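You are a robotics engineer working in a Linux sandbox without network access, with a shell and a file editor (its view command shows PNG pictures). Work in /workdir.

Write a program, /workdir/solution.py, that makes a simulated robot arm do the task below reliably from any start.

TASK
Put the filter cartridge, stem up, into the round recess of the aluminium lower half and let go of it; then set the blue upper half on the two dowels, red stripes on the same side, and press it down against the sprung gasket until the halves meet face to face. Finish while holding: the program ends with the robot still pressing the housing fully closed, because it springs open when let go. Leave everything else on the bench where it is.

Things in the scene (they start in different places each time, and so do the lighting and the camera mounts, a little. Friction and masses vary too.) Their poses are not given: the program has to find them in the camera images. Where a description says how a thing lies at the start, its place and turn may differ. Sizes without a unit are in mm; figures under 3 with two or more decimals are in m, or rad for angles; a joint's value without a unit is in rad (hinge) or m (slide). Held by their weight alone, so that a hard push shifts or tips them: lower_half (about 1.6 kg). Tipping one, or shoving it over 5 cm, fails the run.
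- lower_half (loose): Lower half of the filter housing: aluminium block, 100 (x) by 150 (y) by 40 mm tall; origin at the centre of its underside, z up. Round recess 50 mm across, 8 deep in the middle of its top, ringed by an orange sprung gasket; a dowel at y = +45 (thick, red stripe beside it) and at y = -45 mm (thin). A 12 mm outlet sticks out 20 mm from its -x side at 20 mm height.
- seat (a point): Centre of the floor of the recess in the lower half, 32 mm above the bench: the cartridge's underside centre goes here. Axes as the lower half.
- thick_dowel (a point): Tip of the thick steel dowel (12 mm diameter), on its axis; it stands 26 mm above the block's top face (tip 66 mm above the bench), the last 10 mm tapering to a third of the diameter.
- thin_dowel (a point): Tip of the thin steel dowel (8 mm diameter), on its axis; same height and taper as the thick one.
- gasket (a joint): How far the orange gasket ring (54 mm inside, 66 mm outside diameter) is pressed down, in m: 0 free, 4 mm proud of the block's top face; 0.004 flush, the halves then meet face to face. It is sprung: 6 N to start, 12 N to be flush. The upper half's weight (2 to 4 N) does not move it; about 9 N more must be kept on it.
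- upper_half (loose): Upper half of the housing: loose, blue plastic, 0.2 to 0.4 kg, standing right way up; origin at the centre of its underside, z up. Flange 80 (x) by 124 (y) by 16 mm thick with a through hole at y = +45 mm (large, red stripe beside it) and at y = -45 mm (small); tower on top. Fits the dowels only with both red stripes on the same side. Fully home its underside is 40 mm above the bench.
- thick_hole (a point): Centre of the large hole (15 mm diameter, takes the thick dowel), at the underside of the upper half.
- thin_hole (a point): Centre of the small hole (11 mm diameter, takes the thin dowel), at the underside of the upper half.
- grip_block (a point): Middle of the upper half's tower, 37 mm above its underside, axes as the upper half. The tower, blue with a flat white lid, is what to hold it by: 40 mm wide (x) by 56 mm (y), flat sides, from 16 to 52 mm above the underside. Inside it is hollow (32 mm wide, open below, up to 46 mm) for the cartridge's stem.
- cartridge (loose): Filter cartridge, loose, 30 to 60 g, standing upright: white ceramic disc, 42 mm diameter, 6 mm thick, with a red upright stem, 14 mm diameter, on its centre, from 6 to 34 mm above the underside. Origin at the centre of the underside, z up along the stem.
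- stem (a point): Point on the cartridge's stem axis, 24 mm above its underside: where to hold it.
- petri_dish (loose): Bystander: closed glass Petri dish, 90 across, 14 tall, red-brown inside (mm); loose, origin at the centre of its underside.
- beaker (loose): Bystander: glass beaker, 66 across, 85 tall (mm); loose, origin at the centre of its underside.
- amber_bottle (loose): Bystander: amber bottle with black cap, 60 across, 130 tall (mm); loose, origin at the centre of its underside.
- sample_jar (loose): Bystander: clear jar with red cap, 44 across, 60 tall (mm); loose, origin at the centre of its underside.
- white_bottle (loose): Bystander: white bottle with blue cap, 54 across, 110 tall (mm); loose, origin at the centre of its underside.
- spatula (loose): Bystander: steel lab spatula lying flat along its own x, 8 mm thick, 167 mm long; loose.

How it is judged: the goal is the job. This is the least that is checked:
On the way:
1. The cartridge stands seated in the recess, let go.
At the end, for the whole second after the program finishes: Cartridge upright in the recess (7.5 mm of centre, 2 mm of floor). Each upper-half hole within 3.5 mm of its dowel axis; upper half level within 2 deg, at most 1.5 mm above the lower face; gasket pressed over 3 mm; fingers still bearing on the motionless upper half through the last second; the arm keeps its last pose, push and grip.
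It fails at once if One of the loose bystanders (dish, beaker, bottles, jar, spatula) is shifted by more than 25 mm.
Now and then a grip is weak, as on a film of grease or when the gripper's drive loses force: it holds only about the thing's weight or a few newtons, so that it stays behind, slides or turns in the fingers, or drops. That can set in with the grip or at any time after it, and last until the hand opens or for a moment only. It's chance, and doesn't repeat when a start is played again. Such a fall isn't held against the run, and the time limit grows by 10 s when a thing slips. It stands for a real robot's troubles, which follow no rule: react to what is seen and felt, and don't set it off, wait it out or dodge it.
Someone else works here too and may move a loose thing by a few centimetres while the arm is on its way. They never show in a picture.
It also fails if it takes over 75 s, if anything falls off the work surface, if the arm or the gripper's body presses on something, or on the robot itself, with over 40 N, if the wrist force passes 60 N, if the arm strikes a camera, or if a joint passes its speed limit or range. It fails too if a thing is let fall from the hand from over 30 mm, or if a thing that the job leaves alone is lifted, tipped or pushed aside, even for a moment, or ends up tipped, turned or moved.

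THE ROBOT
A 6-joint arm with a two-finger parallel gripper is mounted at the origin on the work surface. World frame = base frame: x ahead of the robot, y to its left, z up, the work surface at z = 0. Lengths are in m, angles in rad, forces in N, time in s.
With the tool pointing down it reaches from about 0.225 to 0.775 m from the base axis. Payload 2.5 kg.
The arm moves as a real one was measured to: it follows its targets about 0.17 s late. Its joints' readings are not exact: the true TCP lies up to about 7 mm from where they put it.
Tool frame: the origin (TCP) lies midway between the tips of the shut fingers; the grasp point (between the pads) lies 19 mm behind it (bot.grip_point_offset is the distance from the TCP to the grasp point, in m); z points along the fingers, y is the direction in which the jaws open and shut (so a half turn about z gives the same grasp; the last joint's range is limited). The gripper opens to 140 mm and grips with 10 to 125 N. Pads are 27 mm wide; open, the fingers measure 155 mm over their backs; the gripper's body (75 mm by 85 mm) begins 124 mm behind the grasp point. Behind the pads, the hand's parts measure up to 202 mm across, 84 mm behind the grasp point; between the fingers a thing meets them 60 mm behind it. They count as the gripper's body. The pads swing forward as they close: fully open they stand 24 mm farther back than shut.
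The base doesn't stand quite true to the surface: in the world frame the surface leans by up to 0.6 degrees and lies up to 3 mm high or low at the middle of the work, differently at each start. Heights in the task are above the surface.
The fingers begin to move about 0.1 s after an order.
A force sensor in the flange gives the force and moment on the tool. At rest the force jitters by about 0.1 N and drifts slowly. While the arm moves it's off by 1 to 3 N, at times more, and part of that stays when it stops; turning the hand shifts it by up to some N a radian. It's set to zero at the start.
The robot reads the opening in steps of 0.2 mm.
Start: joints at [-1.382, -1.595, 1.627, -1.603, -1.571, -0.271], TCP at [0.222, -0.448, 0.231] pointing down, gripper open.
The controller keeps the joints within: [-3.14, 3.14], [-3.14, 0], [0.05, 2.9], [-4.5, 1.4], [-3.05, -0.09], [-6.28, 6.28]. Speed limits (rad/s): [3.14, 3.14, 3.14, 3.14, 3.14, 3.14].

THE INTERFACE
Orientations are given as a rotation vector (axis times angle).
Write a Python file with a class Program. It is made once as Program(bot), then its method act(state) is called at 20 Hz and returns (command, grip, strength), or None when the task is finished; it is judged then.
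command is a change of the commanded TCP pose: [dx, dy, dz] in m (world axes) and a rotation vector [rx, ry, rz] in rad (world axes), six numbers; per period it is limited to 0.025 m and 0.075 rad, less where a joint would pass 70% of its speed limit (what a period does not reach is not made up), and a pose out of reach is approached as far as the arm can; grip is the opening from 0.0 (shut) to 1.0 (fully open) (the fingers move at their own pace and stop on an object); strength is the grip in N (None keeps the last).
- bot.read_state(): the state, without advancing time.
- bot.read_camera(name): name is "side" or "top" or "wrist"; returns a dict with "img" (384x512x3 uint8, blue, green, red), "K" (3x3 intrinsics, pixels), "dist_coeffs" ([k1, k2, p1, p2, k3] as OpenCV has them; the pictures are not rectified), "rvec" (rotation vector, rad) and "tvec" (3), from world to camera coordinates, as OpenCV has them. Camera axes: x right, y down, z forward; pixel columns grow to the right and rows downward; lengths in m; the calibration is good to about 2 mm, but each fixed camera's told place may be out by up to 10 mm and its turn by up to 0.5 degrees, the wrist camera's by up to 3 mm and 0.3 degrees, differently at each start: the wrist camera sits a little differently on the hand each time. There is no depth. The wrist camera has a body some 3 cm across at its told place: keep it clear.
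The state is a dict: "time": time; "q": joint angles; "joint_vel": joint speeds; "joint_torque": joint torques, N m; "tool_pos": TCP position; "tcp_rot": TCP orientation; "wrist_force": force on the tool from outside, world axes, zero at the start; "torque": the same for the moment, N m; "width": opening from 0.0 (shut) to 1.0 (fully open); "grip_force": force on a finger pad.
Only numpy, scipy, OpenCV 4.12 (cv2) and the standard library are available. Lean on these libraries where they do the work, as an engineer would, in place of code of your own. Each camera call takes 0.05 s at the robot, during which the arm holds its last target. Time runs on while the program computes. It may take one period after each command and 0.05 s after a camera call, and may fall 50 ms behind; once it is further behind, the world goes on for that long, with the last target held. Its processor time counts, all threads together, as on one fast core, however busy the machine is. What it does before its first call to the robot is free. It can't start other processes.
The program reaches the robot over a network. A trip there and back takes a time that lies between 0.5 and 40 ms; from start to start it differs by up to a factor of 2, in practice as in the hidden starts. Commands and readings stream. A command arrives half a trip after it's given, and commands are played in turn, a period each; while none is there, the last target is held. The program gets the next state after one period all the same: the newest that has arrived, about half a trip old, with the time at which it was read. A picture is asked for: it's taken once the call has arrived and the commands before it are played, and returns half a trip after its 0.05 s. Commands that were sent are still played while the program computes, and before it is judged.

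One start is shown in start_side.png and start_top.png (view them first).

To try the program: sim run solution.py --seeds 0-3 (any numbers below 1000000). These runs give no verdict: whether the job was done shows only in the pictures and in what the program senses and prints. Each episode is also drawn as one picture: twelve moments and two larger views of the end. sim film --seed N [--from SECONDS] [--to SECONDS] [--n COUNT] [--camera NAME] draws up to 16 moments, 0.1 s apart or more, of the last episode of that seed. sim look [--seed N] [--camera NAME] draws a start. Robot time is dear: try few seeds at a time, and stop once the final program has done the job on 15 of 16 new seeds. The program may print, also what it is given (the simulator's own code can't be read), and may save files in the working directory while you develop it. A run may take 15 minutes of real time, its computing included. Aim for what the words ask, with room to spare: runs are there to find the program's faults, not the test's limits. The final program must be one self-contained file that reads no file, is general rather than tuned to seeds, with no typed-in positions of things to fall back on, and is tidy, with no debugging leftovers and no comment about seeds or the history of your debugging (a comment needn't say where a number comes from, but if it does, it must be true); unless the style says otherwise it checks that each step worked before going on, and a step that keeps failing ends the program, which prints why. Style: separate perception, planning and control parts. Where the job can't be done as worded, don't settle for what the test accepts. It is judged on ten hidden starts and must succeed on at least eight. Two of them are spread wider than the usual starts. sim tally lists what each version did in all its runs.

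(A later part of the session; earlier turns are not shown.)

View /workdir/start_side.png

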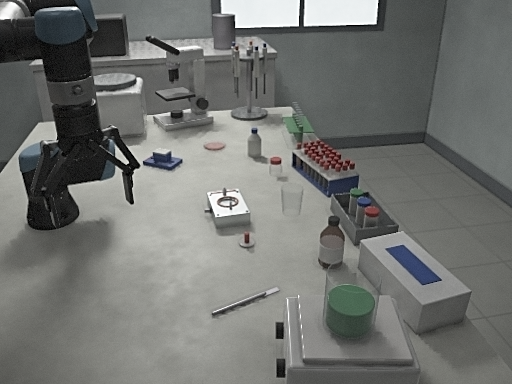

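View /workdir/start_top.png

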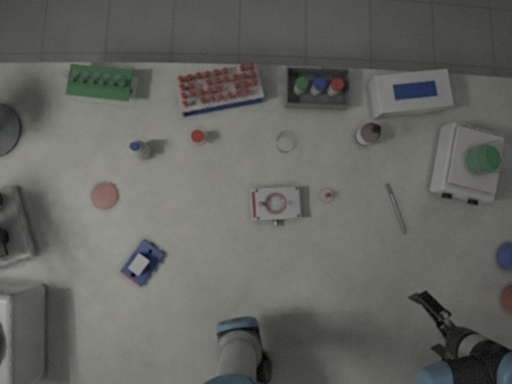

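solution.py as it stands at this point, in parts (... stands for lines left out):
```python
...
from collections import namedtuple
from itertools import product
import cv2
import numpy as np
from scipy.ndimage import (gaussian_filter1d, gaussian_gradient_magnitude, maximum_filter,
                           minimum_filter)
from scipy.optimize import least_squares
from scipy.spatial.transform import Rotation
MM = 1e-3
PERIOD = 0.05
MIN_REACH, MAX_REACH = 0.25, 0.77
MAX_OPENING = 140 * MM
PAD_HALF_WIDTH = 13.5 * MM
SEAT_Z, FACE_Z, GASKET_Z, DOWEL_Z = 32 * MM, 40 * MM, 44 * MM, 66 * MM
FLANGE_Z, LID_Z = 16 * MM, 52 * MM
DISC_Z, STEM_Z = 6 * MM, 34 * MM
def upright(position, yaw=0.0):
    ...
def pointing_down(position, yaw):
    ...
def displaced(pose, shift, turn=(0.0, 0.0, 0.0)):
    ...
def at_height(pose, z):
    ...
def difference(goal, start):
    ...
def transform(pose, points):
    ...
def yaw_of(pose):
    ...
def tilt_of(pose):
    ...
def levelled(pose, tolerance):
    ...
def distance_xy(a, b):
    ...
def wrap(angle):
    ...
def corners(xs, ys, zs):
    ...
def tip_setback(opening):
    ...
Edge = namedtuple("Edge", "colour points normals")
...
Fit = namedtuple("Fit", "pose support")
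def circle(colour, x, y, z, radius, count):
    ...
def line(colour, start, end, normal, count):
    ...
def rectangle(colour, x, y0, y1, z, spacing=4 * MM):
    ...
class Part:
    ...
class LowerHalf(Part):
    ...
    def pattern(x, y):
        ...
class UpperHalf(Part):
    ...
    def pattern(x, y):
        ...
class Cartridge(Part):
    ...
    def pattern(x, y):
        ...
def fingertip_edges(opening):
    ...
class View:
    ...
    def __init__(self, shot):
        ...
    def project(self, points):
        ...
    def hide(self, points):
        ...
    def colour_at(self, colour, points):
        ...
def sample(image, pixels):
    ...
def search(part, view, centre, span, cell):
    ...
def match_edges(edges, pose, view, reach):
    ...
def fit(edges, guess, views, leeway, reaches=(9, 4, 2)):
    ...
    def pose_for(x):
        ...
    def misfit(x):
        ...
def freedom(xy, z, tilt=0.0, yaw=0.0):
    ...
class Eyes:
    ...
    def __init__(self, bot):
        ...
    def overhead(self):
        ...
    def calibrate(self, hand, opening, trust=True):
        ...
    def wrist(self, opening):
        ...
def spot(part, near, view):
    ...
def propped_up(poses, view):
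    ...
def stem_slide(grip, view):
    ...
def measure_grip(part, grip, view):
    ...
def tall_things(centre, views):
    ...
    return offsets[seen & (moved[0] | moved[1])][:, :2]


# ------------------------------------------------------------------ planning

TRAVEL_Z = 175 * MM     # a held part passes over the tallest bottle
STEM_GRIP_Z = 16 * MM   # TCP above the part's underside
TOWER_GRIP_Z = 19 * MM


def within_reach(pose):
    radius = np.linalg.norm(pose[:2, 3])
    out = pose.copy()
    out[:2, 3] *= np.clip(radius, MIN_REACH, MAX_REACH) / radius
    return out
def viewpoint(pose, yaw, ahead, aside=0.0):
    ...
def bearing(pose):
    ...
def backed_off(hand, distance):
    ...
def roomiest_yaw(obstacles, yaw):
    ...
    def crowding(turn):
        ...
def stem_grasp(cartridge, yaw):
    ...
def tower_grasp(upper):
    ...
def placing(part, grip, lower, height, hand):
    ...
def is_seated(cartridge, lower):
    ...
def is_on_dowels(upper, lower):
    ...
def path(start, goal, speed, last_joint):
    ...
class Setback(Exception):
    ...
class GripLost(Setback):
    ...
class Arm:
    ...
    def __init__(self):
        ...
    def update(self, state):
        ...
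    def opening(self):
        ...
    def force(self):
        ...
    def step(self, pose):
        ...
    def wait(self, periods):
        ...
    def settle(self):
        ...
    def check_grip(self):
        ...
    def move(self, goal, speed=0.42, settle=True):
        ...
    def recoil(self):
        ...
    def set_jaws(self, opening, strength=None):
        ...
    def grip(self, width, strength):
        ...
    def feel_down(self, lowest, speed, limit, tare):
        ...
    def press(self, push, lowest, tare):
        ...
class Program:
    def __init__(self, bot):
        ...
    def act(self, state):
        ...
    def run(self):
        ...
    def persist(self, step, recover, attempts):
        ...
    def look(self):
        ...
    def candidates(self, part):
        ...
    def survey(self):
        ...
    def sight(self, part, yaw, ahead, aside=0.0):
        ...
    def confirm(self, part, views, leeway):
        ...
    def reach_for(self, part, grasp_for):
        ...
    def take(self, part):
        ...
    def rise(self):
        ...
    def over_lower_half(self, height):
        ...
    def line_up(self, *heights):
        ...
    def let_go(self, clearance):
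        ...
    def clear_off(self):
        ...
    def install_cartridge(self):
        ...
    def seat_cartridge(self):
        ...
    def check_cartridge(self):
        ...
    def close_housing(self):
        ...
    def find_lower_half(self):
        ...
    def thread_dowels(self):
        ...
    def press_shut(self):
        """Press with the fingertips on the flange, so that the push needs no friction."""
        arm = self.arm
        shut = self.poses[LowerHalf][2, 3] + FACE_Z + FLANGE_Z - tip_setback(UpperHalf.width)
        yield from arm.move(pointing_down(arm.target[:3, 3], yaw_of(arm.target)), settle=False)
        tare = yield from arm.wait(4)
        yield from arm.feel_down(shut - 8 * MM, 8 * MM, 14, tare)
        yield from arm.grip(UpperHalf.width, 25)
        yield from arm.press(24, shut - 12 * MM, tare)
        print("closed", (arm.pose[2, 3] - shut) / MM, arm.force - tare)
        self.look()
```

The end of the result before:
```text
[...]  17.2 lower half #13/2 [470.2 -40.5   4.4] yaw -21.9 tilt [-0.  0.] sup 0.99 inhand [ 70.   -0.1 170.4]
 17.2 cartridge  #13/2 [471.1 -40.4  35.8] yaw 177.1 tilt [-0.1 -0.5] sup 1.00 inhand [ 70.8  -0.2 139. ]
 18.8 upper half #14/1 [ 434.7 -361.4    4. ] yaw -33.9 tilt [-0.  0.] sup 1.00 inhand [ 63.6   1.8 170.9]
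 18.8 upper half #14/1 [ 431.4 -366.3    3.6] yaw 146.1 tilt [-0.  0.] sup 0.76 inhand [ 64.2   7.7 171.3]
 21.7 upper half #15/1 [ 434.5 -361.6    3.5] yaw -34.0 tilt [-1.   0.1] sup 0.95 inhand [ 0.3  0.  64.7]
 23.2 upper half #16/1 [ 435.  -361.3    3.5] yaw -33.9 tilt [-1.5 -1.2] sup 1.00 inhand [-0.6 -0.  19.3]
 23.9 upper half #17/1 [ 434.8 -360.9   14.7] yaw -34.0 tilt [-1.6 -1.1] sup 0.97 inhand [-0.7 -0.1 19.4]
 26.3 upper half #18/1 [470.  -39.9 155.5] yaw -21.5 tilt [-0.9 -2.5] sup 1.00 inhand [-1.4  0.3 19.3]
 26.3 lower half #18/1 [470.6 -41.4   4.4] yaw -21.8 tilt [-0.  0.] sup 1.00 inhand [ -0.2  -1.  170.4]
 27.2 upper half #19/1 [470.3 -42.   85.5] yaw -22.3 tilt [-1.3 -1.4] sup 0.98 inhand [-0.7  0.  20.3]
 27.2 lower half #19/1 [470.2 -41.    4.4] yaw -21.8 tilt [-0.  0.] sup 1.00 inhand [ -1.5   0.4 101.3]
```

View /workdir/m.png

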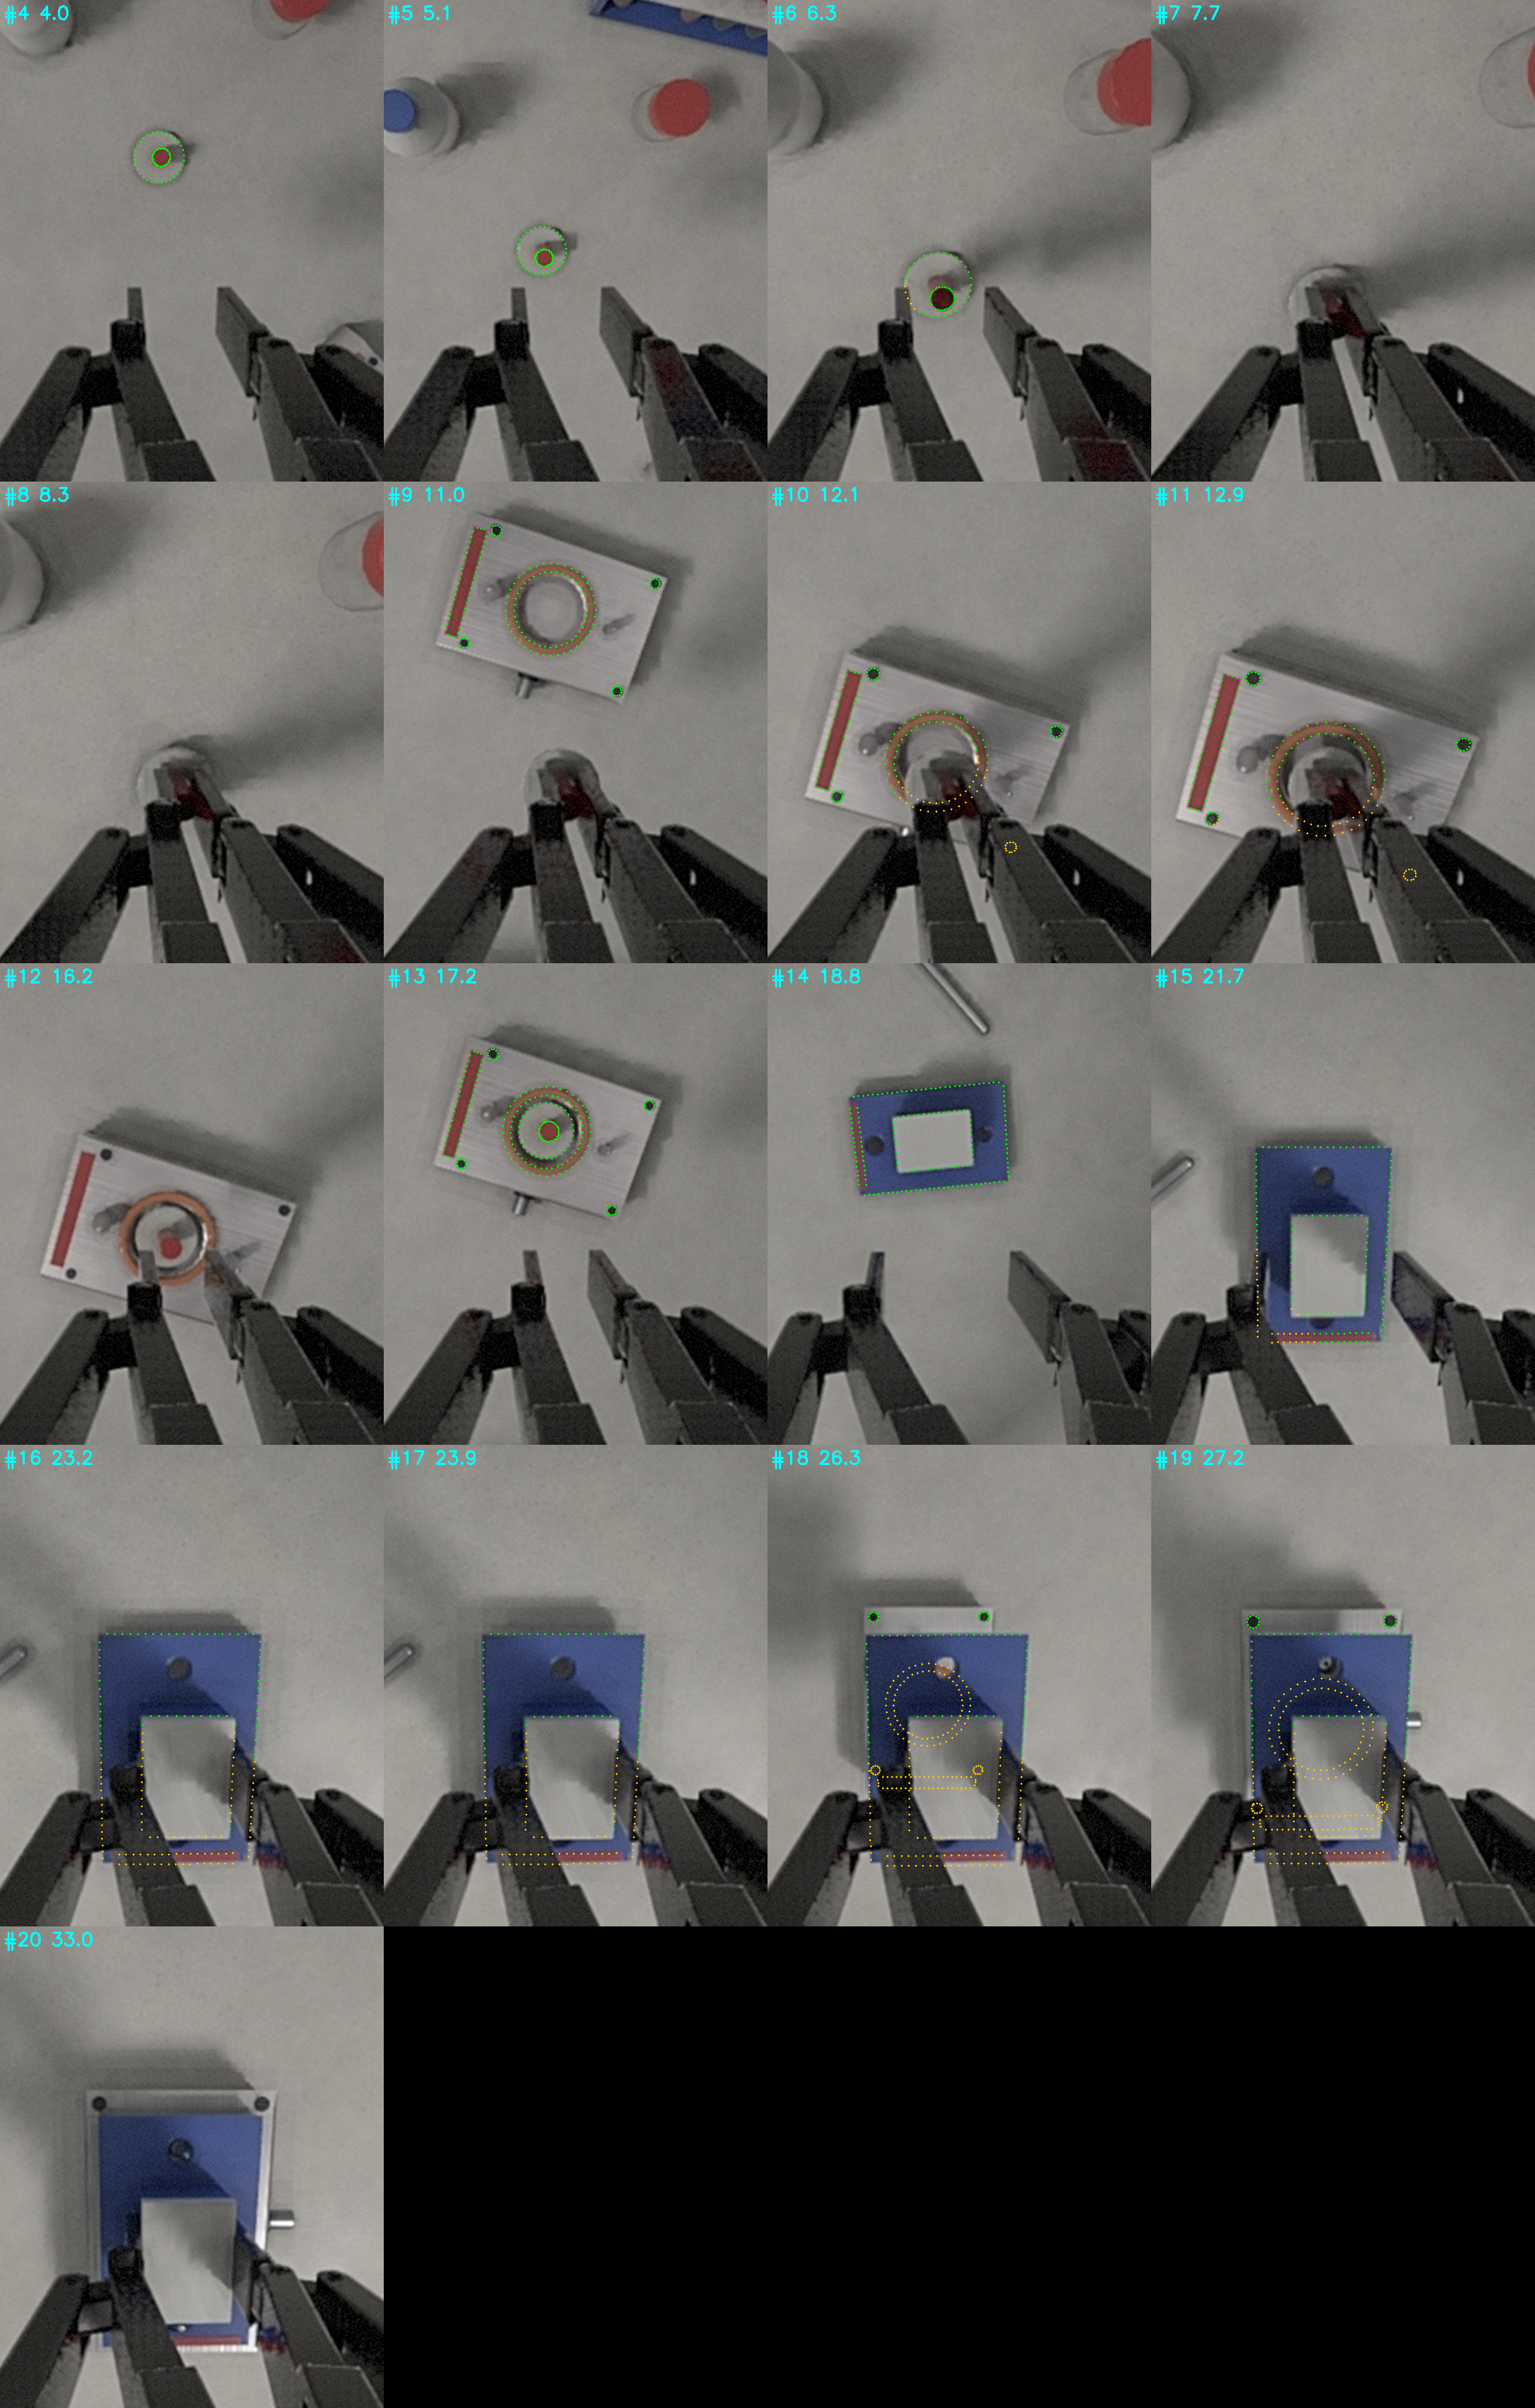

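```bash
cd /workdir; python3 an.py -1 l 14 15.5 2;echo; python3 an.py -1 l 28 35
```

View /workdir/pics/film_7_0.png

```text
14.08 [470.  -40.5  60.4] [ 0.  -0.  -2.5] F [-5.9 -1.7  0.1] w 12.0/0 g 30
14.18 [470.  -40.5  59.2] [ 0.   0.  -2.6] F [-5.6 -1.8 -0. ] w 12.0/0 g 30
14.28 [470.  -40.5  58. ] [ 0.  -0.  -2.5] F [-5.9 -1.8 -0.3] w 12.0/0 g 30
14.38 [470.  -40.5  56.8] [ 0.  -0.  -2.6] F [-5.8 -2.1 -0.4] w 12.0/0 g 30
14.48 [470.  -40.5  55.6] [ 0.  -0.  -2.6] F [-5.8 -1.9 -0.2] w 12.0/0 g 30
14.58 [470.  -40.5  54.4] [ 0.  -0.  -2.5] F [-5.5 -1.6 -0.7] w 12.0/0 g 30
14.68 [470.  -40.5  53.2] [ 0.  -0.  -2.5] F [-5.8 -1.6 -0.5] w 12.0/0 g 30
14.78 [470.  -40.5  52. ] [ 0.  -0.  -2.5] F [-5.8 -1.7 -0.2] w 12.0/0 g 30
14.88 [470.  -40.5  50.8] [ 0.  -0.  -2.5] F [-5.8 -2.1 -0.5] w 12.0/0 g 30
14.98 [470.1 -40.5  49.7] [-0.1  0.   0. ] F [-7.7 -1.2  9.9] w 12.0/0 g 30
15.08 [470.7 -40.7  49.6] [-0.6  0.2  0.1] F [-8.6 -0.6 15. ] w 12.0/26 g 31
15.18 [470.3 -40.6  49.6] [-0.2  0.1  0.1] F [-6.1 -1.6  0. ] w 19.8/26 g 0
15.28 [470.1 -40.5  49.6] [-0.   0.   0.1] F [-5.5 -1.8  0.2] w 26.0/26 g 0
15.38 [470.1 -40.5  49.6] [-0.   0.   5.6] F [-5.9 -2.1 -0. ] w 26.0/26 g 0
15.48 [469.9 -40.5  50.7] [ 0.1 -0.  19.5] F [-6.2 -1.8 -0.4] w 26.0/26 g 0

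28.00 [469.8 -41.6  94.5] [ 0.2 -0.1 -0.5] F [ 3.7 -2.7 -2.6] w 38.1/0 g 61
28.05 [469.8 -41.6  94.5] [ 0.2 -0.1 -1.2] F [ 3.5 -2.7 -2.5] w 38.1/0 g 61
28.10 [469.8 -41.6  94.4] [ 0.2 -0.1 -1.8] F [ 3.9 -2.7 -2.3] w 38.1/0 g 61
28.15 [469.8 -41.6  94.1] [ 0.1 -0.1 -2.3] F [ 4.  -2.8 -3.1] w 38.1/0 g 61
28.20 [469.8 -41.6  93.7] [ 0.1 -0.1 -2.5] F [ 3.6 -2.6 -3. ] w 38.1/0 g 61
28.25 [469.8 -41.6  93.1] [ 0.2 -0.1 -2.6] F [ 3.8 -2.8 -3. ] w 38.1/0 g 61
28.30 [469.8 -41.6  92.5] [ 0.2 -0.1 -2.7] F [ 3.8 -2.3 -2.5] w 38.1/0 g 61
28.35 [469.8 -41.6  91.8] [ 0.2 -0.1 -2.7] F [ 3.9 -2.8 -2.7] w 38.1/0 g 61
28.40 [469.8 -41.6  91.2] [ 0.2 -0.1 -2.8] F [ 3.9 -2.6 -2.4] w 38.1/0 g 61
28.45 [469.8 -41.6  90.5] [ 0.2 -0.1 -2.8] F [ 3.7 -2.5 -2.7] w 38.1/0 g 61
28.50 [469.8 -41.6  89.8] [ 0.2 -0.1 -2.8] F [ 3.8 -3.  -2.7] w 38.1/0 g 61
28.55 [469.8 -41.6  89.1] [ 0.2 -0.1 -2.8] F [ 4.1 -2.7 -3. ] w 38.1/0 g 61
28.60 [469.8 -41.6  88.4] [ 0.2 -0.1 -2.8] F [ 4.3 -2.5 -2.9] w 38.1/0 g 61
28.65 [469.8 -41.6  87.7] [ 0.2 -0.1 -2.8] F [ 4.5 -2.8 -2.6] w 38.1/0 g 61
28.70 [469.8 -41.6  87. ] [ 0.2 -0.1 -2.8] F [ 4.1 -2.6 -2.5] w 38.1/0 g 61
28.75 [469.8 -41.6  86.3] [ 0.2 -0.1 -2.8] F [ 3.6 -2.6 -2.7] w 38.1/0 g 61
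28.80 [469.8 -41.6  85.6] [ 0.2 -0.1 -2.8] F [ 4.1 -2.5 -2.6] w 38.1/0 g 61
28.85 [469.8 -41.6  84.9] [ 0.2 -0.1 -2.8] F [ 4.  -2.5 -2.8] w 38.1/0 g 61
28.90 [469.8 -41.6  84.2] [ 0.2 -0.1 -2.8] F [ 3.8 -3.  -2.5] w 38.1/0 g 61
28.95 [469.8 -41.6  83.5] [ 0.2 -0.1 -2.8] F [ 4.1 -2.5 -2.6] w 38.1/0 g 61
29.00 [469.8 -41.6  82.8] [ 0.2 -0.1 -2.8] F [ 4.4 -2.8 -2.4] w 38.1/0 g 61
29.05 [469.8 -41.6  82.1] [ 0.2 -0.1 -2.8] F [ 3.6 -2.4 -2.6] w 38.1/0 g 61
29.10 [469.8 -41.6  81.4] [ 0.2 -0.1 -2.8] F [ 3.8 -2.8 -2.4] w 38.1/0 g 61
29.15 [469.8 -41.6  80.7] [ 0.2 -0.1 -2.8] F [ 4.1 -3.  -2.7] w 38.1/0 g 61
29.20 [469.8 -41.6  80. ] [ 0.2 -0.1 -2.8] F [ 3.9 -3.1 -2.4] w 38.1/0 g 61
29.25 [469.8 -41.6  79.3] [ 0.2 -0.1 -2.8] F [ 3.5 -2.5 -2.7] w 38.1/0 g 61
29.30 [469.8 -41.6  78.6] [ 0.2 -0.1 -2.8] F [ 4.  -2.7 -2.9] w 38.1/0 g 61
29.35 [469.8 -41.6  77.9] [ 0.2 -0.1 -2.8] F [ 4.  -2.5 -2. ] w 38.1/0 g 61
29.40 [469.8 -41.6  77.2] [ 0.2 -0.1 -2.8] F [ 3.9 -2.8 -2.6] w 38.1/0 g 61
29.45 [469.8 -41.6  76.5] [ 0.2 -0.1 -2.8] F [ 3.7 -2.5 -2.7] w 38.1/0 g 61
29.50 [469.8 -41.6  75.8] [ 0.2 -0.1 -2.8] F [ 3.8 -2.1 -2.4] w 38.1/0 g 61
29.55 [469.8 -41.6  75.1] [ 0.2 -0.1 -2.8] F [ 3.7 -2.4 -2.9] w 38.1/0 g 61
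29.60 [469.8 -41.6  74.4] [ 0.2 -0.1 -2.8] F [ 3.7 -2.6 -2.9] w 38.1/0 g 61
29.65 [469.8 -41.6  73.7] [ 0.2 -0.1 -2.8] F [ 4.1 -2.5 -3.3] w 38.1/0 g 61
29.70 [469.8 -41.6  73. ] [ 0.2 -0.1 -2.8] F [ 4.3 -2.7 -3.2] w 38.1/0 g 61
29.75 [469.8 -41.6  72.3] [ 0.2 -0.1 -2.8] F [ 4.2 -2.1 -2.6] w 38.1/0 g 61
29.80 [469.8 -41.6  71.6] [ 0.2 -0.1 -2.8] F [ 3.7 -2.4 -2.5] w 38.1/0 g 61
29.85 [469.8 -41.6  70.9] [ 0.2 -0.1 -2.8] F [ 4.3 -2.1 -2.9] w 38.1/0 g 61
29.90 [469.8 -41.6  70.2] [ 0.2 -0.1 -2.8] F [ 3.8 -2.2 -3. ] w 38.1/0 g 61
29.95 [469.8 -41.6  69.5] [ 0.2 -0.1 -2.8] F [ 3.8 -2.5 -2.9] w 38.1/0 g 61
30.00 [469.8 -41.6  68.8] [ 0.2 -0.1 -2.8] F [ 3.9 -2.5 -2.9] w 38.1/0 g 61
30.05 [469.8 -41.6  68.1] [ 0.2 -0.1 -2.4] F [ 2.8 -2.5  2.6] w 38.1/0 g 62
30.10 [470.  -41.7  67.6] [-0.  0.  0.] F [ 2.5 -2.6  4.3] w 38.1/0 g 62
30.15 [470.  -41.7  67.1] [-0.1  0.   0.5] F [ 2.  -2.5  4.8] w 38.1/44 g 62
30.20 [470.  -41.7  66.9] [-0.1  0.   0.8] F [ 2.6 -2.3  4.3] w 38.1/44 g 62
30.25 [470.  -41.7  67.1] [-0.   0.   0.5] F [ 2.1 -2.2  4.2] w 38.1/44 g 62
30.30 [470.1 -41.7  67.3] [-0.1  0.   0.3] F [ 4.2 -2.7  0. ] w 43.4/44 g 0
30.35 [470.  -41.7  67.4] [-0.   0.   0.2] F [ 4.2 -2.5 -0.3] w 44.1/44 g 0
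30.40 [470.  -41.7  67.5] [-0.   0.   0.1] F [ 4.2 -2.6  0.2] w 44.1/44 g 0
30.45 [470.  -41.7  67.6] [-0.   0.   0.1] F [ 4.1 -2.7  0.1] w 44.1/44 g 0
30.50 [470.  -41.7  67.6] [-0.  0.  0.] F [ 4.3 -2.6 -0. ] w 44.1/44 g 0
30.55 [470.  -41.7  67.6] [-0.  0.  0.] F [ 4.1 -3.1 -0.1] w 44.1/44 g 0
30.60 [470.  -41.7  67.6] [-0.  0.  0.] F [ 4.3 -2.9  0.3] w 44.1/44 g 0
30.65 [470.  -41.7  67.6] [-0.  0.  0.] F [ 4.4 -2.4  0.1] w 44.1/44 g 0
30.70 [470.  -41.7  67.6] [0. 0. 0.] F [ 4.  -2.5  0.1] w 44.1/44 g 0
30.75 [470.  -41.7  67.7] [-0.   0.  -0.4] F [ 4.  -2.5  0.2] w 44.1/44 g 0
30.80 [470.  -41.7  67.7] [-0.   0.  -0.8] F [ 4.  -2.7 -0.3] w 44.1/44 g 0
30.85 [470.  -41.7  67.6] [-0.   0.  -1.2] F [ 4.4 -2.5  0.2] w 44.1/44 g 0
30.90 [470.  -41.7  67.5] [-0.   0.  -1.4] F [ 4.1 -2.7  0.3] w 44.1/44 g 0
30.95 [470.  -41.7  67.2] [-0.  -0.  -1.5] F [ 3.8 -2.7  0.5] w 44.1/44 g 0
31.00 [470.  -41.7  66.9] [-0.   0.  -1.6] F [ 3.9 -2.9  0.3] w 44.1/44 g 0
31.05 [470.  -41.7  66.5] [-0.   0.  -1.7] F [ 3.9 -2.5 -0.1] w 44.1/44 g 0
31.10 [470.  -41.7  66.1] [ 0.   0.  -1.7] F [ 3.8 -2.6  0.5] w 44.1/44 g 0
31.15 [470.  -41.7  65.8] [-0.   0.  -1.7] F [ 4.1 -2.8  0.3] w 44.1/44 g 0
31.20 [470.  -41.7  65.4] [-0.   0.  -1.7] F [ 4.3 -2.5  2.5] w 44.1/44 g 1
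31.25 [470.1 -41.7  65.1] [-0.1  0.  -1.8] F [ 3.4 -2.3  3. ] w 44.1/44 g 2
31.30 [470.1 -41.7  64.7] [-0.1  0.  -1.9] F [ 2.9 -2.1  4.2] w 44.1/44 g 2
31.35 [470.1 -41.7  64.4] [-0.2  0.  -1.9] F [ 2.9 -2.2  4.3] w 44.1/44 g 2
31.40 [470.2 -41.8  64. ] [-0.2  0.1 -2. ] F [ 2.6 -2.2  5. ] w 44.1/44 g 2
31.45 [470.2 -41.8  63.7] [-0.2  0.1 -2. ] F [ 2.6 -2.2  5.7] w 44.1/44 g 3
31.50 [470.2 -41.8  63.3] [-0.2  0.1 -2. ] F [ 2.3 -1.9  6.1] w 44.1/44 g 3
31.55 [470.2 -41.8  62.9] [-0.2  0.1 -2.1] F [ 2.2 -2.1  6.8] w 44.1/44 g 3
31.60 [470.2 -41.8  62.5] [-0.2  0.1 -2.1] F [ 2.  -2.2  7.1] w 44.1/44 g 3
31.65 [470.2 -41.8  62.2] [-0.3  0.1 -2.1] F [ 1.8 -2.2  7.7] w 44.1/44 g 4
31.70 [470.3 -41.8  61.8] [-0.3  0.1 -2.2] F [ 1.9 -1.7  8.2] w 44.1/44 g 4
31.75 [470.3 -41.8  61.4] [-0.3  0.1 -2.2] F [ 1.3 -1.4  8.7] w 44.1/44 g 4
31.80 [470.4 -41.8  61.2] [-0.4  0.1  0. ] F [-0.4 -1.5 16.6] w 44.1/44 g 8
31.85 [470.6 -41.9  61.1] [-0.6  0.2  0.1] F [-2.  -0.2 21.5] w 44.1/0 g 11
31.90 [470.6 -41.9  61.1] [-0.7  0.2  0.1] F [-1.3 -0.9 17.7] w 44.1/0 g 9
31.95 [470.5 -41.9  61.3] [-0.6  0.2 -0.1] F [ 1.3 -1.6 10.3] w 44.1/0 g 5
32.00 [470.7 -41.9  61.7] [-0.7  0.2 -0.5] F [ 5.1 -1.7 11.1] w 39.3/0 g 31
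32.05 [470.8 -42.   61.8] [-0.8  0.3 -0.6] F [ 4.8 -2.5  8.3] w 39.3/0 g 31
32.10 [470.8 -41.9  61.8] [-0.8  0.2 -0.6] F [ 5.1 -2.5  8. ] w 39.3/0 g 31
32.15 [470.8 -42.   61.9] [-0.8  0.3 -0.8] F [ 5.4 -2.5  8.5] w 39.3/0 g 31
32.20 [470.8 -41.9  61.9] [-0.8  0.2 -0.9] F [ 5.4 -2.5  8.2] w 39.3/0 g 31
32.25 [470.8 -42.   61.9] [-0.8  0.3 -1.1] F [ 5.4 -2.5  8.1] w 39.3/0 g 31
32.30 [470.8 -41.9  61.9] [-0.8  0.2 -1.2] F [ 5.3 -2.4  9.1] w 39.3/0 g 31
32.35 [470.8 -42.   61.8] [-0.8  0.3 -1.2] F [ 4.5 -2.   9. ] w 39.3/0 g 31
32.40 [470.8 -41.9  61.7] [-0.8  0.2 -1.3] F [ 4.8 -1.9  9.2] w 39.3/0 g 31
32.45 [470.8 -41.9  61.7] [-0.8  0.2 -1.3] F [ 3.5 -1.7 12.4] w 39.3/0 g 32
32.50 [470.8 -42.   61.6] [-0.8  0.3 -1.4] F [ 2.  -0.9 15.2] w 39.3/0 g 32
32.55 [470.8 -41.9  61.6] [-0.8  0.2 -1.4] F [ 1.  -1.1 17.2] w 39.3/0 g 32
32.60 [470.8 -42.   61.6] [-0.9  0.3 -1.4] F [-0.2 -0.6 19.4] w 39.3/0 g 32
32.65 [470.8 -42.   61.6] [-0.9  0.3 -1.4] F [-0.7 -0.7 20.9] w 39.3/0 g 32
32.70 [470.8 -42.   61.6] [-0.9  0.3 -1.4] F [-1.3 -0.3 22.1] w 39.3/0 g 32
32.75 [470.8 -42.   61.6] [-0.9  0.3 -1.4] F [-1.8 -0.3 23.1] w 39.3/0 g 32
32.80 [470.9 -42.   61.6] [-0.9  0.3 -1.4] F [-2.3 -0.1 23.4] w 39.3/0 g 32
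32.85 [470.8 -42.   61.5] [-0.9  0.3 -1.4] F [-3.  -0.2 24.2] w 39.3/0 g 32
32.90 [470.9 -42.   61.5] [-0.9  0.3 -1.4] F [-2.9  0.2 24.5] w 39.3/0 g 32
32.95 [470.8 -42.   61.5] [-0.9  0.3 -1.4] F [-2.6  0.1 24.5] w 39.3/0 g 32
```

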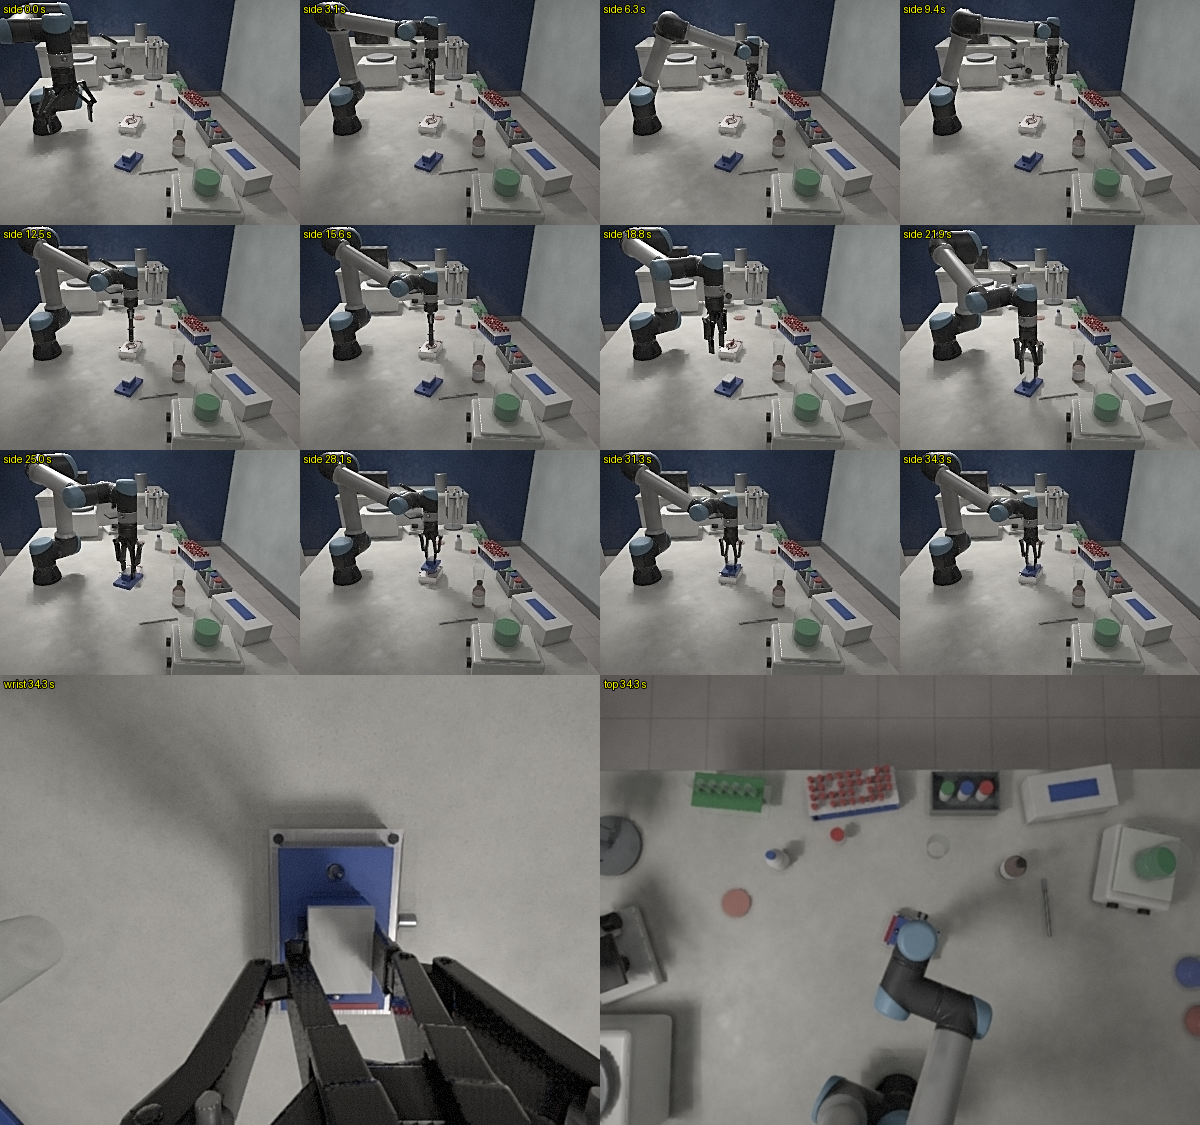

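```bash
cd /workdir; python3 - <<'E'
s=open('solution.py').read()
i=s.index("        yield from arm.move(pointing_down(arm.target[:3, 3], yaw_of")
s=s[:i]+'''        yield from arm.move(pointing_down(arm.target[:3, 3] + [0, 0, 2 * MM], yaw_of(arm.target)))
        tare = yield from arm.wait(4)
        free = arm.pose[2, 3]
        for command in arm.feel_down(shut - 8 * MM, 8 * MM, 14, tare):
            yield command
            if (arm.force - tare)[2] < 2.5:
                free = arm.pose[2, 3]
        stroke = free - arm.pose[2, 3]
        print("stroke", stroke / MM)
        if stroke < 3 * MM:
            raise Setback(f"the gasket gave by only {stroke / MM:.1f} mm")
        yield from arm.grip(UpperHalf.width, 25)
        yield from arm.press(CLOSING_PUSH, shut - 12 * MM, tare)
        print("closed", (arm.pose[2, 3] - shut) / MM, arm.force - tare)
        if abs(arm.pose[2, 3] - shut) > 6 * MM:
            raise Setback("the upper half stopped at the wrong height")
'''
s=s.replace("TOWER_GRIP_Z = 19 * MM\n","TOWER_GRIP_Z = 20 * MM\nCLOSING_PUSH = 22.0     # N; the gasket takes about 9 N of it\n")
open('solution.py','w').write(s)
E
cat solution.py hook.py > dev.py; sim run dev.py --seeds 1-6
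```

```text
seed 1: stopped at 26.85 s: the program stopped with an error, or used up its computing time (26.85 s, 0.58 s of it while the program computed)
  peaks (forces smoothed over 0.04 s; joint_speed as a share of its limit): {'wrist_N': 6.18, 'joint_speed': 0.4}
  printed:
    Traceback (most recent call last):
      File "/workdir/dev.py", line 892, in act
        with open(s.f,'ab') as f: pickle.dump({k:v[s.n[k]:] for k,v in _L.items()},f)
             ~~~~^^^^^^^^^^
    OSError: [Errno 27] File too large
    data/r_92177430.pkl
    seat touch False -4.667847022889193 [ 0.   -0.   14.25]
    seated [-0.01 -0.24 31.47] 0.5375698501972566
    23.8 s, close_housing: the upper half slid in the fingers; trying again
seed 2: stopped at 36.39 s: the program stopped with an error, or used up its computing time (36.39 s, 1.32 s of it while the program computed)
  peaks (forces smoothed over 0.04 s; joint_speed as a share of its limit): {'wrist_N': 14.78, 'joint_speed': 0.49}; upsets: ['cartridge was moved 19 mm at 10.4 s']
  printed:
    Traceback (most recent call last):
      File "/workdir/dev.py", line 892, in act
        with open(s.f,'ab') as f: pickle.dump({k:v[s.n[k]:] for k,v in _L.items()},f)
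                                  ~~~~~~~~~~~^^^^^^^^^^^^^^^^^^^^^^^^^^^^^^^^^^^^^^^^
    OSError: [Errno 27] File too large
    data/r_92177430.pkl
    seat touch True -0.3815561886928928 [ 0.    0.   13.25]
    seated [ 1.01  0.1  31.41] 0.8865050251974624
seed 3: stopped at 33.80 s: the program stopped with an error, or used up its computing time (33.8 s, 0.66 s of it while the program computed)
  peaks (forces smoothed over 0.04 s; joint_speed as a share of its limit): {'wrist_N': 26.22, 'joint_speed': 0.5}; upsets: ['cartridge was moved 25 mm at 2.8 s']
  printed:
    Traceback (most recent call last):
      File "/workdir/dev.py", line 892, in act
        with open(s.f,'ab') as f: pickle.dump({k:v[s.n[k]:] for k,v in _L.items()},f)
             ~~~~^^^^^^^^^^
    OSError: [Errno 27] File too large
    data/r_92177430.pkl
    seat touch True -0.8207622178132562 [ 0.  -0.  12.5]
    seated [ 1.33 -0.43 31.06] 0.7162849268016868
    gasket touch True -1.6989425405888186 [-0.22  1.03 21.89]
    stroke 4.404567493398958
seed 4: stopped at 34.35 s: the program stopped with an error, or used up its computing time (34.35 s, 1.2 s of it while the program computed)
  peaks (forces smoothed over 0.04 s; joint_speed as a share of its limit): {'wrist_N': 18.01, 'joint_speed': 0.41}
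  printed:
    Traceback (most recent call last):
      File "/workdir/dev.py", line 892, in act
        with open(s.f,'ab') as f: pickle.dump({k:v[s.n[k]:] for k,v in _L.items()},f)
             ~~~~^^^^^^^^^^
    OSError: [Errno 27] File too large
    data/r_92177430.pkl
    seat touch True -2.1036594087492575 [ 0.  -0.  15.5]
    seated [ 1.36 -0.03 31.33] 0.9619694314034402
    gasket touch True -1.0372816694405456 [-0.67  0.1  20.98]
    stroke 4.443691152704536
seed 5: ran (33.59 s, 0.72 s of it while the program computed)
  peaks (forces smoothed over 0.04 s; joint_speed as a share of its limit): {'wrist_N': 22.33, 'joint_speed': 0.42}
  printed:
    data/r_92178000.pkl
    seat touch True -1.0202559495236032 [ 0.    0.   13.75]
    seated [ 0.68  0.08 31.47] 0.6805312877208095
    gasket touch True -1.0156518462723363 [-0.91 -0.3  20.71]
    stroke 4.564907221274471
    closed 2.0183449915991623 [-5.54 -0.83 21.35]
    The cartridge is seated and the housing is held shut.
seed 6: ran (45.48 s, 1.02 s of it while the program computed)
  peaks (forces smoothed over 0.04 s; joint_speed as a share of its limit): {'wrist_N': 21.42, 'joint_speed': 0.49}
  printed:
    data/r_92178000.pkl
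    seat touch True -1.8807241763599338 [ 0.    0.   18.75]
    seated [ 0.89 -0.02 31.17] 0.4567813403200254
    22.9 s, close_housing: the upper half slid in the fingers; trying again
    gasket touch True -1.7001463264142007 [ 0.02  0.75 21.39]
    stroke 4.673363454694171
    closed 2.2086451652796395 [-4.55  0.4  20.57]
    The cartridge is seated and the housing is held shut.
seed 1 drawn, picture: /workdir/pics/film_13_1.png
seed 2 drawn, picture: /workdir/pics/film_13_2.png
seed 3 drawn, picture: /workdir/pics/film_13_3.png
seed 4 drawn, picture: /workdir/pics/film_13_4.png
seed 5 drawn, picture: /workdir/pics/film_13_5.png
seed 6 drawn, picture: /workdir/pics/film_13_6.png
6 run
```

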